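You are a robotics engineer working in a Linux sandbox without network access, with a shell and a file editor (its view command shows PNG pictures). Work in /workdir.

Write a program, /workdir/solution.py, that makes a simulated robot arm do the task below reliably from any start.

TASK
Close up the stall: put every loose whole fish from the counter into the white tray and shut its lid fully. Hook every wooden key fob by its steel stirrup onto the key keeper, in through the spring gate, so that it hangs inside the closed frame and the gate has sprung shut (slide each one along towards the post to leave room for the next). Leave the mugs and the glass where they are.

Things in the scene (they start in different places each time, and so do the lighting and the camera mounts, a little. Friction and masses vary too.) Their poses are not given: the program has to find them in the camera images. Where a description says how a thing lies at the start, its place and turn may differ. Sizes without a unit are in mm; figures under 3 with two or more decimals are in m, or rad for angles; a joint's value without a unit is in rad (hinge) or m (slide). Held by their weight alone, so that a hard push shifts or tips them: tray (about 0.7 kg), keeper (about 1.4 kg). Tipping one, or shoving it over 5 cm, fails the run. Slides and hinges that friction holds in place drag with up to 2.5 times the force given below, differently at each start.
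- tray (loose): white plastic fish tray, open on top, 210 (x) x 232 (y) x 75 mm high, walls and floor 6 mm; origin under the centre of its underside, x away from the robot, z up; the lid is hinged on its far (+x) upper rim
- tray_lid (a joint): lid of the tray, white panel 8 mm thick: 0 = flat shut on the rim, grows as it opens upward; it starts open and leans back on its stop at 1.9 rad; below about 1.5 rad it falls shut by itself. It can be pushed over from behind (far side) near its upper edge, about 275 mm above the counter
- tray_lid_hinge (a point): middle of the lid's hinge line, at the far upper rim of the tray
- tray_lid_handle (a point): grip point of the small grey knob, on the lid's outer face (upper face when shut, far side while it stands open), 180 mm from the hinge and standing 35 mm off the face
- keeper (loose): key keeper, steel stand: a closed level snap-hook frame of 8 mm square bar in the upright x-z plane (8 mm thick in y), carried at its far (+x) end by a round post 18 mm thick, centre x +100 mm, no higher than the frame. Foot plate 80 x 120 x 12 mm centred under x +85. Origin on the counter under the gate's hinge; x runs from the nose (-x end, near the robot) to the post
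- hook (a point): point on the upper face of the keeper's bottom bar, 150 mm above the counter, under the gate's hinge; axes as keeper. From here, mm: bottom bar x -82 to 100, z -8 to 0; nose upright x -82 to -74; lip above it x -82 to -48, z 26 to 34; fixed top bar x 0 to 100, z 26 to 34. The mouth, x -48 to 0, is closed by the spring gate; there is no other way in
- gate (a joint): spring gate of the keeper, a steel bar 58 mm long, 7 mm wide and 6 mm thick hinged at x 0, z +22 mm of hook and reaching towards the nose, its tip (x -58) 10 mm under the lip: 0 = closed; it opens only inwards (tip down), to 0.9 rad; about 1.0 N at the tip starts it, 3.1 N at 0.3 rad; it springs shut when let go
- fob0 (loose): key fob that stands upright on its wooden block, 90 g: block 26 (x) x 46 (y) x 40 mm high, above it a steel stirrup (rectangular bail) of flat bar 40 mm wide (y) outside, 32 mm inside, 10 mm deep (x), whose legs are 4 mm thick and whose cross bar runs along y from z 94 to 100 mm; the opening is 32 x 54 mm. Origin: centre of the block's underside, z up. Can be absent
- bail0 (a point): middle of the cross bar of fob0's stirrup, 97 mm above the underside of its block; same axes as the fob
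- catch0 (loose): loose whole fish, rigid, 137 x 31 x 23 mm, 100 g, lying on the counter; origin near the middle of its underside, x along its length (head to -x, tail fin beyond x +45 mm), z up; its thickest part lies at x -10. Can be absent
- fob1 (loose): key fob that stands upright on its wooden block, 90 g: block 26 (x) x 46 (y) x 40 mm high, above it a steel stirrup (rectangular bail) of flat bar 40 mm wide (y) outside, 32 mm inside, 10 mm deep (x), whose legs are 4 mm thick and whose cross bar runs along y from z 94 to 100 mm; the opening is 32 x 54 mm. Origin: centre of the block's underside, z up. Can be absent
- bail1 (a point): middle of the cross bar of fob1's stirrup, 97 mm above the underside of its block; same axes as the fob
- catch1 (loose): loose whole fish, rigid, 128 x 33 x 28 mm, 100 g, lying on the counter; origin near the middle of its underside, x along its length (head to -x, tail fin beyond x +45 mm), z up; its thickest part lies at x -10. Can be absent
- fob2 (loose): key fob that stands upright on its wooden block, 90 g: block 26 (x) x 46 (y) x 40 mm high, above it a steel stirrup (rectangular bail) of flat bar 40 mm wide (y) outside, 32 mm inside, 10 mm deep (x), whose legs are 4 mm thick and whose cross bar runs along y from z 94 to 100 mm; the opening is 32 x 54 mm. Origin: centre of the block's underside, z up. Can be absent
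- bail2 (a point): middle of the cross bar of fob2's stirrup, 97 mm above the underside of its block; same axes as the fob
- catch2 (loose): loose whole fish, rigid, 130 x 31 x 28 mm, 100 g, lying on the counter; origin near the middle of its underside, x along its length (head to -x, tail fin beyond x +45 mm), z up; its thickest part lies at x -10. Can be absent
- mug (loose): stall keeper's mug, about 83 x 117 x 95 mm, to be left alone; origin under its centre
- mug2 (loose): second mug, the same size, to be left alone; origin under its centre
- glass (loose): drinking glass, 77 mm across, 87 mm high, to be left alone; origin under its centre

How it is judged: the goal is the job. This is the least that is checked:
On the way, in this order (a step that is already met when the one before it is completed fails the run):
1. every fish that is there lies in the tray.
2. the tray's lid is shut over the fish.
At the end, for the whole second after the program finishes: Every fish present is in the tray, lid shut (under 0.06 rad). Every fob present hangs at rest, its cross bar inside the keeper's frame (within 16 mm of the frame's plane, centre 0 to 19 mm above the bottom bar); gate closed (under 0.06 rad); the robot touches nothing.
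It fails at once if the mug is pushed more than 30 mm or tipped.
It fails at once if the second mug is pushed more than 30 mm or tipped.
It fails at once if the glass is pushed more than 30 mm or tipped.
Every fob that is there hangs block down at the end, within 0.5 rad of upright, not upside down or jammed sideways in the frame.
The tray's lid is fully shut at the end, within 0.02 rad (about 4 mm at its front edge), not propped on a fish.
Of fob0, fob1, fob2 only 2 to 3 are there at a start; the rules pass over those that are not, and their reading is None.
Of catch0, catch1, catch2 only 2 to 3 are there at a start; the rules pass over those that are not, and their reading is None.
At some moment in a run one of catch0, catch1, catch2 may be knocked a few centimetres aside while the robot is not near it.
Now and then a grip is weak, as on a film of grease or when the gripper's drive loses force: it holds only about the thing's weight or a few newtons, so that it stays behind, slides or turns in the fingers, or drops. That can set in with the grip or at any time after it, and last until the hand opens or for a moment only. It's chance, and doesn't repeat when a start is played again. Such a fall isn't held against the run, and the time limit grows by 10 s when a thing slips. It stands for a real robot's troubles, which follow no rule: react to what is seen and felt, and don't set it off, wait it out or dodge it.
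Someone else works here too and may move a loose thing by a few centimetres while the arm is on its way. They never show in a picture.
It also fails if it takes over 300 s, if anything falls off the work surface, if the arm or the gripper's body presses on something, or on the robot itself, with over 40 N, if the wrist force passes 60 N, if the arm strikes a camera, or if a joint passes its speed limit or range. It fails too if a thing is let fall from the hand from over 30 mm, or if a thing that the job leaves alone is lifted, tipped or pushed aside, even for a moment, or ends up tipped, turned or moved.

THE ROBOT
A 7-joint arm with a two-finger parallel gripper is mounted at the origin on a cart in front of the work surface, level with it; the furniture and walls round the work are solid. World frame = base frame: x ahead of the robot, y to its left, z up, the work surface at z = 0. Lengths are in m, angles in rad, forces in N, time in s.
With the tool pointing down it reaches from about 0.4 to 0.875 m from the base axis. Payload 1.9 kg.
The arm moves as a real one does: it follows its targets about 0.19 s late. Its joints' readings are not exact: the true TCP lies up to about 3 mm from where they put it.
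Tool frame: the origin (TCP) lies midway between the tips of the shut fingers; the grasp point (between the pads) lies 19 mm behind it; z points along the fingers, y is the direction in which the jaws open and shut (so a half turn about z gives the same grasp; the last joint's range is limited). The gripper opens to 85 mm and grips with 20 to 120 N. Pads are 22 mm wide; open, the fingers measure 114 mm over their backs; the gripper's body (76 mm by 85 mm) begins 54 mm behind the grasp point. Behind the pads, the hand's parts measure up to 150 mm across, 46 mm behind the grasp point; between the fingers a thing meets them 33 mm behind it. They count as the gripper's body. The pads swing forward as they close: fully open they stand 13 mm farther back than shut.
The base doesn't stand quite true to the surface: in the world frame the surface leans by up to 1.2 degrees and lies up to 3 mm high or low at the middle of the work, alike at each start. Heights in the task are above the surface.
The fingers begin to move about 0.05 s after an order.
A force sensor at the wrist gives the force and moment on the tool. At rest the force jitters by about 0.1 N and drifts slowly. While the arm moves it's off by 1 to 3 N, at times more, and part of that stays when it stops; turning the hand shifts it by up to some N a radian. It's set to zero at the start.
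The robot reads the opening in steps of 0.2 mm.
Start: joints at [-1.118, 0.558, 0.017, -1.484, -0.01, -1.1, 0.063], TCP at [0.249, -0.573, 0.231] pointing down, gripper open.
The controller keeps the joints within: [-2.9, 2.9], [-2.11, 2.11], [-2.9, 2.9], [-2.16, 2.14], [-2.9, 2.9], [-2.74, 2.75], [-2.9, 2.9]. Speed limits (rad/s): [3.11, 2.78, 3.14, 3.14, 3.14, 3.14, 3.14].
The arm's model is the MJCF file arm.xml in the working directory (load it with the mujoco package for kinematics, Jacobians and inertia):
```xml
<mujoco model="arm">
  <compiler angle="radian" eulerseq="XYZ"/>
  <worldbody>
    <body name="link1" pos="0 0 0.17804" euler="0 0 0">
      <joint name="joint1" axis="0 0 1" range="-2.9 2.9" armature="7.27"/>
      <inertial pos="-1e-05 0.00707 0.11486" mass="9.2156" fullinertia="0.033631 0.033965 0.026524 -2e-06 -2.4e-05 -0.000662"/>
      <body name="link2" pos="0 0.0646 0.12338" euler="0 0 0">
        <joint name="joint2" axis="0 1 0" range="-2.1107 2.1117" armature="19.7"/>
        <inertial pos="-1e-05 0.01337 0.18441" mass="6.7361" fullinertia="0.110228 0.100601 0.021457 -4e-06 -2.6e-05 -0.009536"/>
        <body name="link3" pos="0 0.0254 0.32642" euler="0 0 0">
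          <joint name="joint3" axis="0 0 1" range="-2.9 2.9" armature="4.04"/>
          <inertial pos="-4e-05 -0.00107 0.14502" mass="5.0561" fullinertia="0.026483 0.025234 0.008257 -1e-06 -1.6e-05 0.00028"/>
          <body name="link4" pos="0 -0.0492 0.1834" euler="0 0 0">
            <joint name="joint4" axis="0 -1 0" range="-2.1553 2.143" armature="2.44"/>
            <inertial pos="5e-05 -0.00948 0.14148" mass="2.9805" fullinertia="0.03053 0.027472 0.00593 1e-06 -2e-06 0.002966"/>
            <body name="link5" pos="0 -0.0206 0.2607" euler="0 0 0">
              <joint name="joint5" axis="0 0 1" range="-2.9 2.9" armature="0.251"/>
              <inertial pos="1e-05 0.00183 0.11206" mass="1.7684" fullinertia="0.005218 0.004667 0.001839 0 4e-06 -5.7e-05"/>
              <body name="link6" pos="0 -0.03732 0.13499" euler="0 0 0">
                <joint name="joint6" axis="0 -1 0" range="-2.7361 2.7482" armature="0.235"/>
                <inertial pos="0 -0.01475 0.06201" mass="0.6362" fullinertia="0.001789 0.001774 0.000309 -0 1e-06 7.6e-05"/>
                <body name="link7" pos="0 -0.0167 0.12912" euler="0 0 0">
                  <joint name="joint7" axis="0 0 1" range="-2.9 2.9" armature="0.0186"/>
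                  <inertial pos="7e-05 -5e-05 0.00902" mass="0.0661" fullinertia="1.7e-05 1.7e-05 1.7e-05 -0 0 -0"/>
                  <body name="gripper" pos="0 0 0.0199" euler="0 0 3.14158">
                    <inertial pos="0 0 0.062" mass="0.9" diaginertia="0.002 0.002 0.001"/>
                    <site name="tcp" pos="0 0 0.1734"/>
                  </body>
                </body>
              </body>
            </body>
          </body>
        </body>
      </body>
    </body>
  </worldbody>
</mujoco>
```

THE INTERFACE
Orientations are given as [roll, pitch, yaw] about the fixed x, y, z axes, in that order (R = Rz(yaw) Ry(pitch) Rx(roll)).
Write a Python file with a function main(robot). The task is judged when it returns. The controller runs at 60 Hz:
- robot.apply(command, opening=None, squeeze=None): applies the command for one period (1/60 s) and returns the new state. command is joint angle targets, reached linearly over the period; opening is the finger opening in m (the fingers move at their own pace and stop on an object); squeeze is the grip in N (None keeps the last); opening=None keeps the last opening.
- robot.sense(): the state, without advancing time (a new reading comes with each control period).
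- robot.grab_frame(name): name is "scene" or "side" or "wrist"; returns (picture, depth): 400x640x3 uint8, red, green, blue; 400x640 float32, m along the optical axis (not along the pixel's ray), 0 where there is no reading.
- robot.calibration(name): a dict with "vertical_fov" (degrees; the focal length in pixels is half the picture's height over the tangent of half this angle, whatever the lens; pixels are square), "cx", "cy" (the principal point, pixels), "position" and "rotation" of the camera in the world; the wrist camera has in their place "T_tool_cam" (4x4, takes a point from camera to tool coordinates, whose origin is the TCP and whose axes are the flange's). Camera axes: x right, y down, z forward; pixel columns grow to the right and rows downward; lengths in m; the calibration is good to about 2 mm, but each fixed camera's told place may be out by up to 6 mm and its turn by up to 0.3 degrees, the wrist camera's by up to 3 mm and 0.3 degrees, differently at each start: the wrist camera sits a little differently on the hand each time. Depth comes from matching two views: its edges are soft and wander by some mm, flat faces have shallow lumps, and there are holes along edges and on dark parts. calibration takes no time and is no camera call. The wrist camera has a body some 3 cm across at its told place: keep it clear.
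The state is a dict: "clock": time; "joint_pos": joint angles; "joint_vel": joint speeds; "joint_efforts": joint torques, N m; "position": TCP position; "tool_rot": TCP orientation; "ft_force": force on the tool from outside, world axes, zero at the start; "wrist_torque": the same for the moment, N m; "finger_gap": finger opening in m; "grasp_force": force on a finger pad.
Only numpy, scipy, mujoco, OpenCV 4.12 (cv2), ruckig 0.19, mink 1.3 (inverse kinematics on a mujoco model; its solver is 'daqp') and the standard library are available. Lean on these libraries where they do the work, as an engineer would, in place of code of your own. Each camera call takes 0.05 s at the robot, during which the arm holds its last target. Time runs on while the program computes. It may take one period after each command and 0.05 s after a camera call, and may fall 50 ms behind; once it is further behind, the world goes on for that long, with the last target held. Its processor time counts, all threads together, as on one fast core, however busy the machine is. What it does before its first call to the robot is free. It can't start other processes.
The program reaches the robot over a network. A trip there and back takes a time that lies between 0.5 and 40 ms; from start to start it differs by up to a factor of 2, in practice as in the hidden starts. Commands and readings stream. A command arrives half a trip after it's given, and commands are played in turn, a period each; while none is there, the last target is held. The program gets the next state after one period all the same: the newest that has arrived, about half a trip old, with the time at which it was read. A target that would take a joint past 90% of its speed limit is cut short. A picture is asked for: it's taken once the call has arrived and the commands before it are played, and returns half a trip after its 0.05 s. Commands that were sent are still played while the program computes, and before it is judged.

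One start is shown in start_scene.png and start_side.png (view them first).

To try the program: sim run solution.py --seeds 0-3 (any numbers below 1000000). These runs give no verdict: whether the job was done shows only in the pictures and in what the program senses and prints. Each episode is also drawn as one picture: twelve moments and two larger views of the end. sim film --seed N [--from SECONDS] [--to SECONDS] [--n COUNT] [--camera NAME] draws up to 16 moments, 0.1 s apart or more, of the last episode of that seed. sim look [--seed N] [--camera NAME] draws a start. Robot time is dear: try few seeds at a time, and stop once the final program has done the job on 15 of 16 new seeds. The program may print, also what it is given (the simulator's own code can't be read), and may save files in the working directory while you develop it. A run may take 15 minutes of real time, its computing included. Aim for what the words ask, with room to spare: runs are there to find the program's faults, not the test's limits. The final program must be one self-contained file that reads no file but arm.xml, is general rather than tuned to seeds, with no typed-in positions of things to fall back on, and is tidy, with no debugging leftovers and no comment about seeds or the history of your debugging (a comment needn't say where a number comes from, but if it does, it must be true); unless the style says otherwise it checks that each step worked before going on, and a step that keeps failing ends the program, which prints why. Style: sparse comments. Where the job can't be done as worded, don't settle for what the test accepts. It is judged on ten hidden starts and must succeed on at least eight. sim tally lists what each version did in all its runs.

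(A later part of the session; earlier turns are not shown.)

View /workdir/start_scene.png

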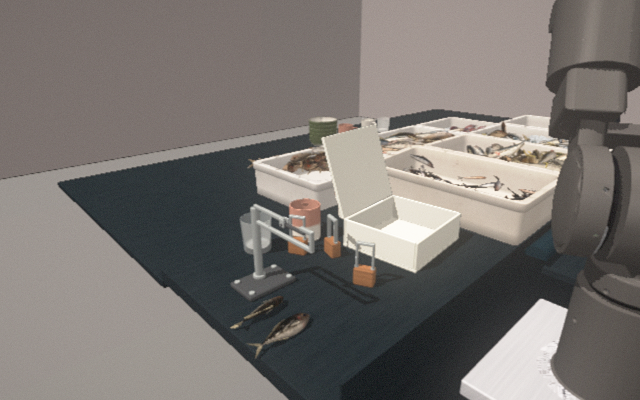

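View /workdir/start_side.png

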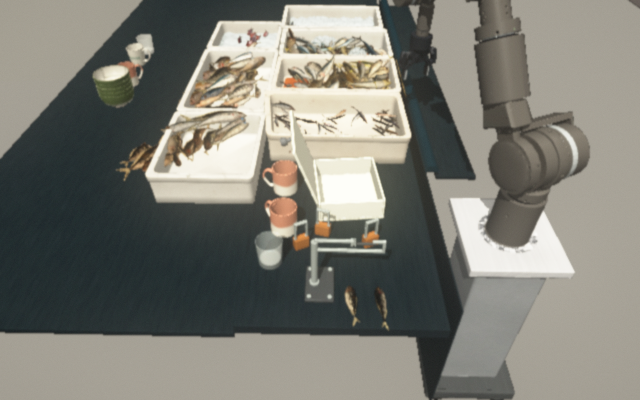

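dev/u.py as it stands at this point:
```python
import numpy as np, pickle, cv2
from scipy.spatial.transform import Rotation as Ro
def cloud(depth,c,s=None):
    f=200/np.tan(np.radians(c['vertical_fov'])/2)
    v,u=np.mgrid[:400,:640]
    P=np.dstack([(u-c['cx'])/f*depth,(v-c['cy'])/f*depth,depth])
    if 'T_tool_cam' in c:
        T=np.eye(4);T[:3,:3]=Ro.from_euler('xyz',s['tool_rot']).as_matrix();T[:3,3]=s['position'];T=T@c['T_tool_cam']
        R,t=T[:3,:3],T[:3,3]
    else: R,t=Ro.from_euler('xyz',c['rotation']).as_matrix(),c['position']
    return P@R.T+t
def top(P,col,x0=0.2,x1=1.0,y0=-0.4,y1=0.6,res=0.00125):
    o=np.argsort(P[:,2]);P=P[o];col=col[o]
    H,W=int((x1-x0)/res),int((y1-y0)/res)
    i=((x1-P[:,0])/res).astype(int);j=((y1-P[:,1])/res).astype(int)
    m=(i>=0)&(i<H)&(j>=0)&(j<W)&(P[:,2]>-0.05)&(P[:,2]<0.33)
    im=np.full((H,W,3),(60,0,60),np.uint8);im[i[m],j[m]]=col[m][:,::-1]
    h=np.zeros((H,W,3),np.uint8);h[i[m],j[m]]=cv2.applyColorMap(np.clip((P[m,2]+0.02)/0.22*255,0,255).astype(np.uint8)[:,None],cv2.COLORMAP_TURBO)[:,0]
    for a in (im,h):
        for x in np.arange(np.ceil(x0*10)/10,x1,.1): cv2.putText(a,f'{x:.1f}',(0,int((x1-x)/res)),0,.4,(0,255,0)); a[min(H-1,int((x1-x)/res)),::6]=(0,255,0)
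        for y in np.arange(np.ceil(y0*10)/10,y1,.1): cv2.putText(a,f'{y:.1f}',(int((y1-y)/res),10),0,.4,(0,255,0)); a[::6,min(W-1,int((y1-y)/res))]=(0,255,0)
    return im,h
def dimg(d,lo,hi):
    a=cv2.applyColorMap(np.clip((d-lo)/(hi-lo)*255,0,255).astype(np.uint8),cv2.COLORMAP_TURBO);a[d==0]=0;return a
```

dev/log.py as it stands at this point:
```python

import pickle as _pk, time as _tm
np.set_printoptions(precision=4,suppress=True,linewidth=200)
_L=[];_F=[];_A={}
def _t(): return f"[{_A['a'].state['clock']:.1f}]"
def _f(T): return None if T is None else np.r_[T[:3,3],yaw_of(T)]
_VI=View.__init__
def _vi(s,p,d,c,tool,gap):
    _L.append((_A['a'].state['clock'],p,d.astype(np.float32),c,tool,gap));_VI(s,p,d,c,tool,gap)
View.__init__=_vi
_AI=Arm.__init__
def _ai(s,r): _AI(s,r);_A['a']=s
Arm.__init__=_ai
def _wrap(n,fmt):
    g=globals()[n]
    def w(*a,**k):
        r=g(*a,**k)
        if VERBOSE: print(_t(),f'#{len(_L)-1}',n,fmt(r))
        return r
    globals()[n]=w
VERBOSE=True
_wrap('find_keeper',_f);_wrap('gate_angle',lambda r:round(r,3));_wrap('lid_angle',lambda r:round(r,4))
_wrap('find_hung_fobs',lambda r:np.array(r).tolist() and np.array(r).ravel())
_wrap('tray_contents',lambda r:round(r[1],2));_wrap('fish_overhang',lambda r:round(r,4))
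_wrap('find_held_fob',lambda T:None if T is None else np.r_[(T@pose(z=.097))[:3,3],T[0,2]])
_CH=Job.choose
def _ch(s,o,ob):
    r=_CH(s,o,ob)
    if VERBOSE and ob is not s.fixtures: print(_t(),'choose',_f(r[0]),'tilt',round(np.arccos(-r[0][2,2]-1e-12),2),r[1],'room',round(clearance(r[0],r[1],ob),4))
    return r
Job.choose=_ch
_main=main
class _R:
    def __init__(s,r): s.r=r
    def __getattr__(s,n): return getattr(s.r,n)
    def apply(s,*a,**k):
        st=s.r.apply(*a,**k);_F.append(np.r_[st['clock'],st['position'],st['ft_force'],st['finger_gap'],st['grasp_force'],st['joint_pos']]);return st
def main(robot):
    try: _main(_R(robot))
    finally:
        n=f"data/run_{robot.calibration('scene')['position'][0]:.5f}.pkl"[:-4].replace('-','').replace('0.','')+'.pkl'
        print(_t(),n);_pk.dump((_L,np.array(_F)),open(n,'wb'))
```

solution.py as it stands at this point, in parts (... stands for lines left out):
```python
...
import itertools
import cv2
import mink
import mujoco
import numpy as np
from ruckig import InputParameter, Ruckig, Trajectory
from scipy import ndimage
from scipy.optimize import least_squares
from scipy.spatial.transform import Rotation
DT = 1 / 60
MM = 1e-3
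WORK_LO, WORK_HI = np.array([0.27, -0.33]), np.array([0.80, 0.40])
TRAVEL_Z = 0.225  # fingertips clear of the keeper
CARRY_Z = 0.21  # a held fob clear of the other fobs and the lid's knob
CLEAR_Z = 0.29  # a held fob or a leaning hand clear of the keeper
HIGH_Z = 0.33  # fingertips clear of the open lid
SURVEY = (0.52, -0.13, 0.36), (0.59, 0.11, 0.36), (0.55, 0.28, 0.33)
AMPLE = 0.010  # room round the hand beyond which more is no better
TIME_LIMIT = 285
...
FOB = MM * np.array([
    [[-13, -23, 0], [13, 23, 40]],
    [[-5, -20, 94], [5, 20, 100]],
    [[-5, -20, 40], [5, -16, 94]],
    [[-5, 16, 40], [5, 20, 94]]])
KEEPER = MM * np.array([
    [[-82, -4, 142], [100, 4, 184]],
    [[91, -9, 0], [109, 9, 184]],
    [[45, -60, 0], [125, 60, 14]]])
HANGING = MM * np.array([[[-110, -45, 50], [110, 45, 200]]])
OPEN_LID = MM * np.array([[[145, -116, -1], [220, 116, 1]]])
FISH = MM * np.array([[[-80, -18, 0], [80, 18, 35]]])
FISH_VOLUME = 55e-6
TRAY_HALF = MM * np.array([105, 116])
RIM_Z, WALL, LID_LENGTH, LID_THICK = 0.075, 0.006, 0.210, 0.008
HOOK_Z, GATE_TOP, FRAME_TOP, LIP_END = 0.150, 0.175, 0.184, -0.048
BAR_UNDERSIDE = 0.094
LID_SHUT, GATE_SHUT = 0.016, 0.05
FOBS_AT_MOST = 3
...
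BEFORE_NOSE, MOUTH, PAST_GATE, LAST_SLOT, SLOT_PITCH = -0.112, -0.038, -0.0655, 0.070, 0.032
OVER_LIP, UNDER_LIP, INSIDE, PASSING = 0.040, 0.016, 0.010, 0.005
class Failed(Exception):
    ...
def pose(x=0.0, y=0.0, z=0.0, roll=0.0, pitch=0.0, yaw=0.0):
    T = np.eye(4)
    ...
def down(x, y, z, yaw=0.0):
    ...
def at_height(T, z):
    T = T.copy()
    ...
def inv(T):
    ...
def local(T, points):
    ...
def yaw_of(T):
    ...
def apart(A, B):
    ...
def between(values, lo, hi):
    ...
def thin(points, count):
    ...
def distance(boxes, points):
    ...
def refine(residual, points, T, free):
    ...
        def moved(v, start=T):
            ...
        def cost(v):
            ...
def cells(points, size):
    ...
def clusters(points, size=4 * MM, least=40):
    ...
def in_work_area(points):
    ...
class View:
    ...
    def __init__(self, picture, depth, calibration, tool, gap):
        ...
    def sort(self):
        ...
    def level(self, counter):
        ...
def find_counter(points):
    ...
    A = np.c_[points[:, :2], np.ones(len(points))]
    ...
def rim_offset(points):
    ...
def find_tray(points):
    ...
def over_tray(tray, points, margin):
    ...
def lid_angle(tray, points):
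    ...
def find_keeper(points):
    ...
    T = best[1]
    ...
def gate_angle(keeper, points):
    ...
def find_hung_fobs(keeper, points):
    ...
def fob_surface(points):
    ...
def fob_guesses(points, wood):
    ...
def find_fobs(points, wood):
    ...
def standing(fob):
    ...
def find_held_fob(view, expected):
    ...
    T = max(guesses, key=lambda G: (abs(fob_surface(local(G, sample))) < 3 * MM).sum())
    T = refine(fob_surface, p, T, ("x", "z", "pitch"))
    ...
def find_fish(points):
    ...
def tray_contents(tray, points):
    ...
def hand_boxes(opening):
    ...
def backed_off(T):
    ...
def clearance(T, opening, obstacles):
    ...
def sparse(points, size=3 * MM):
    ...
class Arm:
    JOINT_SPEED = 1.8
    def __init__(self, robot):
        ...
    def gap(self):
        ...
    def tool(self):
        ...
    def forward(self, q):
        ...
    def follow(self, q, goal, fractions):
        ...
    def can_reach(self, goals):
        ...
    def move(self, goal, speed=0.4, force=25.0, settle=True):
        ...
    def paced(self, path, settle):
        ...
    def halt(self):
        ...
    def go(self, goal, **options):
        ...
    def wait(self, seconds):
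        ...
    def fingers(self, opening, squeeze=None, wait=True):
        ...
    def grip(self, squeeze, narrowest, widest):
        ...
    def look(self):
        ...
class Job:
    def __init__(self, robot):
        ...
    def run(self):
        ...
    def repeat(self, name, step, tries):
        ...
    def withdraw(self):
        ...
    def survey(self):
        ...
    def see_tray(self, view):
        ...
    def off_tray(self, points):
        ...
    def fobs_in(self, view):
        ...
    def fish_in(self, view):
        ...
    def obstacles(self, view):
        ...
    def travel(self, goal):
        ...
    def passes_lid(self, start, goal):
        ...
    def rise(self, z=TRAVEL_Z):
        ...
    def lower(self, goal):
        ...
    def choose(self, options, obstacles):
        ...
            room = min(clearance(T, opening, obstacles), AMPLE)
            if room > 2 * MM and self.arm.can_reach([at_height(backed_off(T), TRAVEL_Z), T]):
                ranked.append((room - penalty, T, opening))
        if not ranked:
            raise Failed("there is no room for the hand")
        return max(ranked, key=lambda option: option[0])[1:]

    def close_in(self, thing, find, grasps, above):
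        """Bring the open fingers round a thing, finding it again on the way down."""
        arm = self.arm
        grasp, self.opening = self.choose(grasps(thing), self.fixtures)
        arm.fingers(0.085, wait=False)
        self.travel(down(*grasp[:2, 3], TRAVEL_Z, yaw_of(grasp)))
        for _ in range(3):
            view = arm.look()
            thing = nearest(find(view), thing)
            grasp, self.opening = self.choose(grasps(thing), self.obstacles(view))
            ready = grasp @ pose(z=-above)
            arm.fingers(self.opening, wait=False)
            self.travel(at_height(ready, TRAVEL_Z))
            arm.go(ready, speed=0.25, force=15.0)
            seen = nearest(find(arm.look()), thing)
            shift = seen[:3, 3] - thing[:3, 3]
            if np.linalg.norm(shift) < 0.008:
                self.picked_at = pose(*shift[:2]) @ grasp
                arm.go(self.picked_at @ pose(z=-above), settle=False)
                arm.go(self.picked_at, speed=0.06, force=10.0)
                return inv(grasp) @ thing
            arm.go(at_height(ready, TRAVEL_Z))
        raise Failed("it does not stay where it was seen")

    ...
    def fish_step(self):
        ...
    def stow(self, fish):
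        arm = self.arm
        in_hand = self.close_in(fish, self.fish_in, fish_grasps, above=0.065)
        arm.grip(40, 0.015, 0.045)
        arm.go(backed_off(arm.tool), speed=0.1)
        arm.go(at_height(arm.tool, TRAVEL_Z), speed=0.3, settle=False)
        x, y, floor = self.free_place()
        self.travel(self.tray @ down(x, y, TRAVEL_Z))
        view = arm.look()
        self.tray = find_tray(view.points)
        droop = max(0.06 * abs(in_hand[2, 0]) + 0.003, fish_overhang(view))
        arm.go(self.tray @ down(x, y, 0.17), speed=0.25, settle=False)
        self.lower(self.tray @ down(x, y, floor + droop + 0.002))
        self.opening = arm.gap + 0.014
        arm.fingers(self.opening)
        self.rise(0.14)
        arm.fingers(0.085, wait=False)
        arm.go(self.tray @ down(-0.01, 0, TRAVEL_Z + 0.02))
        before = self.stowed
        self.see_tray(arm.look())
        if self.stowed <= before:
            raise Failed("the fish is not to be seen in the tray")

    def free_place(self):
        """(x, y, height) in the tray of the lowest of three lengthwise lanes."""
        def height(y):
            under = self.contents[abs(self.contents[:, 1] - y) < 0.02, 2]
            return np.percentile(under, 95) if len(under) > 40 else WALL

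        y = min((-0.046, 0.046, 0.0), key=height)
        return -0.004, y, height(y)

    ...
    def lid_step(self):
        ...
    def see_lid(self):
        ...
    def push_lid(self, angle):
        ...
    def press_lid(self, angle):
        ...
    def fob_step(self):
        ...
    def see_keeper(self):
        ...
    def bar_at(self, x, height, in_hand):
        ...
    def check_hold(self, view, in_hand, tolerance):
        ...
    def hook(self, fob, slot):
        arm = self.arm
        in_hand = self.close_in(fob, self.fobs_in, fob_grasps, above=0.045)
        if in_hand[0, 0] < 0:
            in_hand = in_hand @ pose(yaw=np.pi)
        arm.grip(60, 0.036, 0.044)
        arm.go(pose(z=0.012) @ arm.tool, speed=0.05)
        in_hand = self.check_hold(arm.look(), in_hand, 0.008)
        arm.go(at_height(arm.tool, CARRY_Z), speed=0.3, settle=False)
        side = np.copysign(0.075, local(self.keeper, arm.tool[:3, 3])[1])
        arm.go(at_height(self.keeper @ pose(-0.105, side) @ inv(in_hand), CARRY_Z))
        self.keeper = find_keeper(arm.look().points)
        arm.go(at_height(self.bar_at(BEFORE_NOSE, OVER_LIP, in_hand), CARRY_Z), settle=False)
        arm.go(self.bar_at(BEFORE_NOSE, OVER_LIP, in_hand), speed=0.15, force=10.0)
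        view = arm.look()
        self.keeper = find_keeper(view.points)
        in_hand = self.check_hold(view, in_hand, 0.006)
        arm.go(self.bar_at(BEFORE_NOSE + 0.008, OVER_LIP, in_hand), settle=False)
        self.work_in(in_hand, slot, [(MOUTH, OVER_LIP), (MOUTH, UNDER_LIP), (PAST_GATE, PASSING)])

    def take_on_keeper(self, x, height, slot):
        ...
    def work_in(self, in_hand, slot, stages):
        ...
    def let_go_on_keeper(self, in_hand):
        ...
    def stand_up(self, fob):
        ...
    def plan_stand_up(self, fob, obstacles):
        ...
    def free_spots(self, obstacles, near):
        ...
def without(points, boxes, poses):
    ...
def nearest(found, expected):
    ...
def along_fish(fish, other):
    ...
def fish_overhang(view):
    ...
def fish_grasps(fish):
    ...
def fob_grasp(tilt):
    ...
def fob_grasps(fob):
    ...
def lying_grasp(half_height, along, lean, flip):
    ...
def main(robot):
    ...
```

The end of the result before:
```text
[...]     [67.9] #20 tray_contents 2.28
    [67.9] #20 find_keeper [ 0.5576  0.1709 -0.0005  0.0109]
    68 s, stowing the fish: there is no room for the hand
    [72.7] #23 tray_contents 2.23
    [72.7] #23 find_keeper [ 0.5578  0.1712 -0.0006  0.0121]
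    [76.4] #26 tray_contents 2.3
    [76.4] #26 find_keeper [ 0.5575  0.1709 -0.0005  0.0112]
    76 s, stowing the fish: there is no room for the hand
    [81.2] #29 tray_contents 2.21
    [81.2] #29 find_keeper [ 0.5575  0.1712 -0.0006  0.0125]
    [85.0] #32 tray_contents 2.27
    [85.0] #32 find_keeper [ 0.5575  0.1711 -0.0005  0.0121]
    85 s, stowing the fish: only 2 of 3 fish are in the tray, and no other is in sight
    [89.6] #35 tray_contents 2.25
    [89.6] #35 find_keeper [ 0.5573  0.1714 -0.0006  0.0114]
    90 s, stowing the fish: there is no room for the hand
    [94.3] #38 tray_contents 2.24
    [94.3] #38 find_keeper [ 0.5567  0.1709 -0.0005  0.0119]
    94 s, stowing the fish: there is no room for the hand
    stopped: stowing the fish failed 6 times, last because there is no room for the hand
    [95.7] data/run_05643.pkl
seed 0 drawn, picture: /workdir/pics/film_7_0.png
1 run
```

```bash
cd /workdir; ls -la data/run*; rm data/run*; ulimit -f; python - <<'E'
s=open('dev/log.py').read()
s=s.replace("p,d.astype(np.float32),c,tool,gap))","p,d,c,tool,gap))")
s=s.replace("""        print(_t(),n);_pk.dump((_L,np.array(_F)),open(n,'wb'))""","""        print(_t(),n)
        for i,r in enumerate(_L): _pk.dump((r[0],r[1],(np.minimum(r[2],6)*1e4).astype(np.uint16))+r[3:],open(n[:-4]+f'_{i}.pkl','wb'))
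        _pk.dump(np.array(_F),open(n,'wb'))""")
open('dev/log.py','w').write(s)
E
wc -l solution.py; df -h . | tail -1
```

View /workdir/pics/film_7_0.png

```text
-rw-r--r-- 1 agent agent 67108864 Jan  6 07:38 data/run_05643.pkl
unlimited
1085 solution.py
/dev/vda        252G  2.0G   80G   3% /
```

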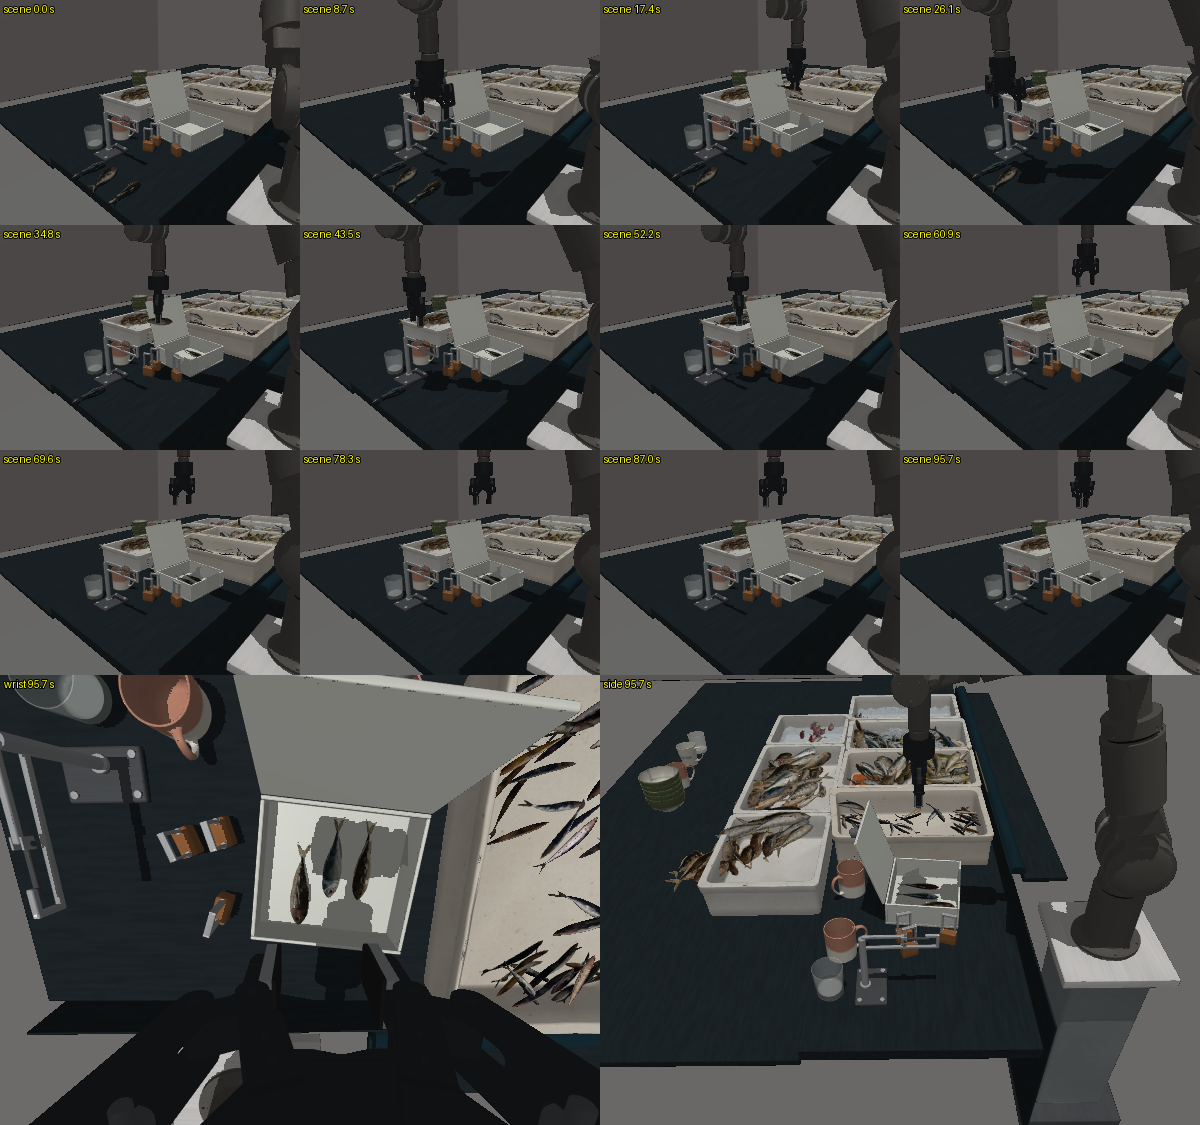

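```bash
cd /workdir; python - <<'E'
s=open('solution.py').read()
s=s.replace("FISH_VOLUME = 55e-6","FISH_VOLUME = 43e-6")
s=s.replace("def close_in(self, thing, find, grasps, above):","def close_in(self, thing, shape, find, grasps, above):")
s=s.replace("self.choose(grasps(thing), self.obstacles(view))","self.choose(grasps(thing), without(self.obstacles(view), shape, [thing]))")
s=s.replace("self.close_in(fish, self.fish_in","self.close_in(fish, FISH, self.fish_in").replace("self.close_in(fob, self.fobs_in","self.close_in(fob, FOB, self.fobs_in")
s=s.replace("""        x, y, floor = self.free_place()
""","""        y, floor = self.free_lane()
        x = -0.005 - in_hand[0, 3]
""")
s=s.replace('''    def free_place(self):
        """(x, y, height) in''','''    def free_lane(self):
        """(y, height) in''').replace("return -0.004, y, height(y)","return y, height(y)")
open('solution.py','w').write(s)
s=open('dev/log.py').read()
s=s.replace("_CH=Job.choose","""_SV=Job.survey
def _sv(s):
    _SV(s);print(_t(),f'#{len(_L)-1} survey fish',*[_f(T).round(3) for T in s.fish],'fobs',*[np.r_[_f(T),T[2,2]].round(3) for T in s.fobs],'stowed',s.stowed)
Job.survey=_sv
_CH=Job.choose""")
open('dev/log.py','w').write(s)
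E
grep -c '^def \|^class ' solution.py; grep '^def \|^class ' solution.py | sort | uniq -d; cat solution.py dev/log.py > dev/run.py; sim run dev/run.py --seeds 0
```

```text
46
seed 0: ran (182.74 s, 3.49 s of it while the program computed)
  peaks (forces smoothed over 0.04 s; joint_speed as a share of its limit): {'wrist_N': 23.07, 'joint_speed': 0.52}; upsets: ['catch0 knocked at 52.8 s']
  printed:
    [6.0] #2 tray_contents 0.0
    [6.0] #2 find_keeper [ 0.5575  0.1711 -0.0008  0.0121]
    [6.0] #2 survey fish [0.596 0.289 0.    1.533] [0.519 0.286 0.    1.858] [0.409 0.283 0.    1.662] fobs [ 0.437  0.008 -0.001  1.245  1.   ] [ 0.546  0.054 -0.001  1.89   1.   ] [ 0.56  -0.002 -0.001  1.836  1.   ] stowed 0
    found 3 fish and 3 fobs
    [8.8] choose [0.4131 0.2652 0.003  1.6472] tilt 0.0 0.062 room 0.01
    [18.2] #5 fish_overhang -0.003
    [24.3] #6 tray_contents 0.93
    [26.8] choose [0.5219 0.2859 0.003  1.8495] tilt 0.0 0.046 room 0.0101
    [35.9] #9 fish_overhang -0.0029
    [41.9] #10 tray_contents 2.04
    [44.3] choose [0.5979 0.2704 0.003  1.5243] tilt 0.0 0.062 room 0.0136
    [53.3] #13 fish_overhang -0.0025
    [59.3] #14 tray_contents 3.06
    [63.4] #17 tray_contents 2.96
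    [63.4] #17 find_keeper [ 0.5569  0.171  -0.0002  0.0128]
    [63.4] #17 survey fish fobs [ 0.438  0.008 -0.001  1.235  1.   ] [ 0.546  0.054 -0.001  1.894  1.   ] [ 0.56  -0.002 -0.001  1.837  1.   ] stowed 3
    [66.0] #18 lid_angle 1.8807
    [74.1] #19 lid_angle -0.0017
    [78.1] #22 find_keeper [ 0.5567  0.1713 -0.0008  0.0135]
    [78.1] #22 survey fish fobs [ 0.438  0.008 -0.001  1.284  1.   ] [ 0.546  0.054 -0.001  1.904  1.   ] [ 0.56  -0.002 -0.001  1.836  1.   ] stowed 3
    [79.8] #23 find_keeper [ 0.5578  0.172  -0.0009  0.0162]
    [79.8] #23 find_hung_fobs []
    [79.8] #23 gate_angle -0.008
    [81.8] choose [ 0.5466  0.0571  0.0758 -1.2018] tilt 0.0 0.064 room 0.0364
    [87.2] #26 find_held_fob [-0.0002  0.     -0.0208 -0.0061]
    [90.4] #27 find_keeper [ 0.5572  0.1704 -0.0007  0.0161]
    [92.4] #28 find_keeper [ 0.5578  0.1718 -0.0008  0.0132]
    [92.4] #28 find_held_fob [-0.0001  0.     -0.0207 -0.0057]
    [94.8] #29 find_held_fob [ 0.0001  0.     -0.0207 -0.0017]
    [95.8] #30 find_held_fob [-0.0001  0.     -0.0208 -0.0085]
    [97.0] #31 find_held_fob [-0.0001  0.     -0.0208 -0.0056]
    [97.0] #31 gate_angle 0.003
    [102.5] #32 find_keeper [ 0.5577  0.172  -0.0008  0.0147]
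    [102.5] #32 find_hung_fobs [0.071  0.0007]
    [102.5] #32 gate_angle -0.002
    [104.8] choose [ 0.4377  0.0121  0.0763 -1.9027] tilt 0.0 0.064 room 0.0213
    [110.0] #35 find_held_fob [-0.0002  0.     -0.0205 -0.0053]
    [113.7] #36 find_keeper [ 0.5579  0.1705 -0.0006  0.0175]
    [115.7] #37 find_keeper [ 0.5581  0.1717 -0.0009  0.0106]
    [115.7] #37 find_held_fob [ 0.      0.     -0.0204 -0.0034]
    [118.1] #38 find_held_fob [-0.0001  0.     -0.0204 -0.0043]
    [119.2] #39 find_held_fob [-0.0001  0.     -0.0205 -0.0062]
    [120.3] #40 find_held_fob [-0.0002  0.     -0.0205 -0.0075]
    [120.3] #40 gate_angle -0.002
    [125.2] #41 find_keeper [ 0.558   0.1718 -0.0009  0.0173]
    [125.2] #41 find_hung_fobs [0.0705 0.0006 0.0407 0.0005]
    [125.2] #41 gate_angle -0.006
    [127.2] choose [ 0.5608  0.0015  0.0762 -1.2877] tilt 0.0 0.064 room 0.0317
    [132.2] #44 find_held_fob [-0.0002  0.     -0.0095 -0.0055]
    132 s, hooking the fobs: the fob has moved in the fingers by 11 mm and 0.01 rad
    [140.3] #47 find_keeper [ 0.557   0.1708 -0.001   0.0171]
    [140.3] #47 survey fish fobs [ 0.559 -0.002 -0.001  1.827  1.   ] stowed 3
    [141.9] #48 find_keeper [ 0.5585  0.1718 -0.0009  0.016 ]
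    [141.9] #48 find_hung_fobs [0.0701 0.0008 0.0403 0.0005]
    [141.9] #48 gate_angle -0.003
    [143.9] choose [ 0.5573  0.0001  0.0762 -1.278 ] tilt 0.0 0.064 room 0.0307
    [148.9] #51 find_held_fob [-0.0004  0.     -0.0095 -0.0072]
    149 s, hooking the fobs: the fob has moved in the fingers by 12 mm and 0.01 rad
    [156.8] #54 find_keeper [ 0.5575  0.1711 -0.001   0.0119]
    [156.8] #54 survey fish fobs [ 0.558 -0.002 -0.001  1.852  1.   ] stowed 3
    [158.4] #55 find_keeper [ 0.5581  0.1718 -0.0008  0.0154]
    [158.4] #55 find_hung_fobs [0.0707 0.0007 0.0403 0.0007]
    [158.4] #55 gate_angle -0.005
    [160.4] choose [ 0.5582  0.0006  0.0762 -1.2574] tilt 0.0 0.064 room 0.0318
    [165.7] #58 find_held_fob [-0.0007  0.     -0.0205 -0.0049]
    [168.8] #59 find_keeper [ 0.5576  0.1704 -0.0007  0.0184]
    [170.8] #60 find_keeper [ 0.5584  0.1717 -0.0009  0.0093]
    [170.8] #60 find_held_fob [-0.0007  0.     -0.0206 -0.0051]
    [173.2] #61 find_held_fob [-0.0007  0.     -0.0205 -0.0051]
    [174.3] #62 find_held_fob [-0.0006  0.     -0.0207 -0.0101]
    [175.4] #63 find_held_fob [-0.0007  0.     -0.0206 -0.0065]
    [175.4] #63 gate_angle 0.0
    [179.9] #64 find_keeper [ 0.5585  0.1719 -0.0008  0.0168]
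    [179.9] #64 find_hung_fobs [0.0705 0.0005 0.0402 0.0006 0.0102 0.0008]
    [179.9] #64 gate_angle 0.002
    done
    [181.4] data/run_05643.pkl
seed 0 drawn, picture: /workdir/pics/film_8_0.png
1 run
```

View /workdir/pics/film_8_0.png

```bash
cd /workdir; cat > dev/r.py <<'E'
import sys,pickle,glob;sys.path.insert(0,'.');sys.path.insert(0,'dev')
from solution import *
import u
np.set_printoptions(precision=4,suppress=True,linewidth=200)
def raw(n,i): return pickle.load(open(f'data/run_{n}_{i}.pkl','rb'))
def V(n,i):
    t,p,d,c,tool,gap=raw(n,i);return View(p,(d/1e4).astype(np.float32),c,tool,gap)
def f(T): return np.r_[T[:3,3],yaw_of(T)]
def show(n,ids,out='pics/a.png'):
    im=[raw(n,i)[1][...,::-1].copy() for i in ids]
    for a,i in zip(im,ids): cv2.putText(a,f'#{i} {raw(n,i)[0]:.1f}',(5,20),0,.6,(0,255,255))
    if len(im)%2: im.append(im[0]*0)
    cv2.imwrite(out,np.vstack([np.hstack(im[k:k+2]) for k in range(0,len(im),2)]))
def plot(n,t0,t1,out='pics/b.png'):
    F=pickle.load(open(f'data/run_{n}.pkl','rb'));F=F[(F[:,0]>t0)&(F[:,0]<t1)]
    W=1400;im=np.full((800,W,3),255,np.uint8);x=(F[:,0]-t0)/(t1-t0)*W
    def ln(y,c): cv2.polylines(im,[np.c_[x,y].astype(np.int32)],False,c)
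    for k in range(-20,21,5): cv2.line(im,(0,200-k*9),(W,200-k*9),(220,220,220));cv2.putText(im,str(k),(0,200-k*9),0,.4,0)
    for t in np.linspace(t0,t1,11): cv2.putText(im,f'{t:.1f}',(int((t-t0)/(t1-t0)*W),795),0,.4,0)
    for k,c in enumerate(((0,0,255),(0,160,0),(255,0,0))): ln(200-F[:,4+k]*9,c)
    ln(780-F[:,3]*1000,(255,0,0));ln(780-F[:,7]*3000,(0,0,0));ln(780-F[:,8]*3,(0,140,255))
    cv2.imwrite(out,im)
E
python -c "
import sys;sys.path.insert(0,'dev')
from r import *
show('05643',[3,4,11,44,30,31]);plot('05643',0,182)
for i in (3,4,11,12):
    v=V('05643',i);print(*[f(T) for T in find_fish(v.points)])
"
```

View /workdir/pics/a.png

View /workdir/pics/b.png

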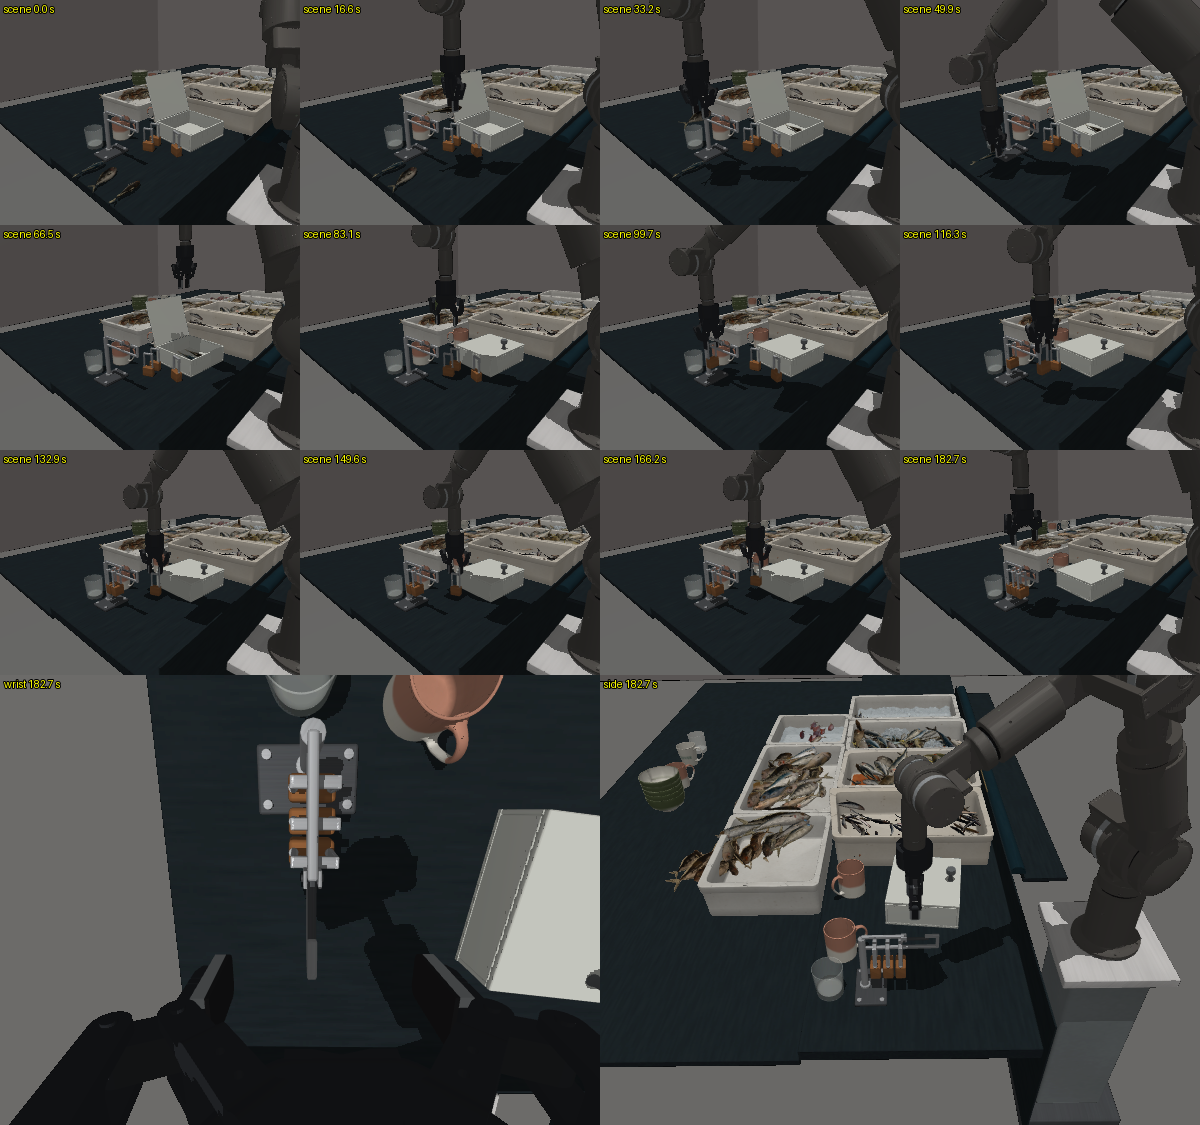

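```text
[0.5971 0.2895 0.     1.5064] [0.5207 0.2864 0.     1.8298] [0.4119 0.2802 0.     1.6472]
[0.596  0.2907 0.     1.5156] [0.5206 0.2897 0.     1.8082] [0.4124 0.2814 0.     1.6535]
[0.5986 0.2854 0.     1.5243]
[0.5992 0.2878 0.     1.5398]
```

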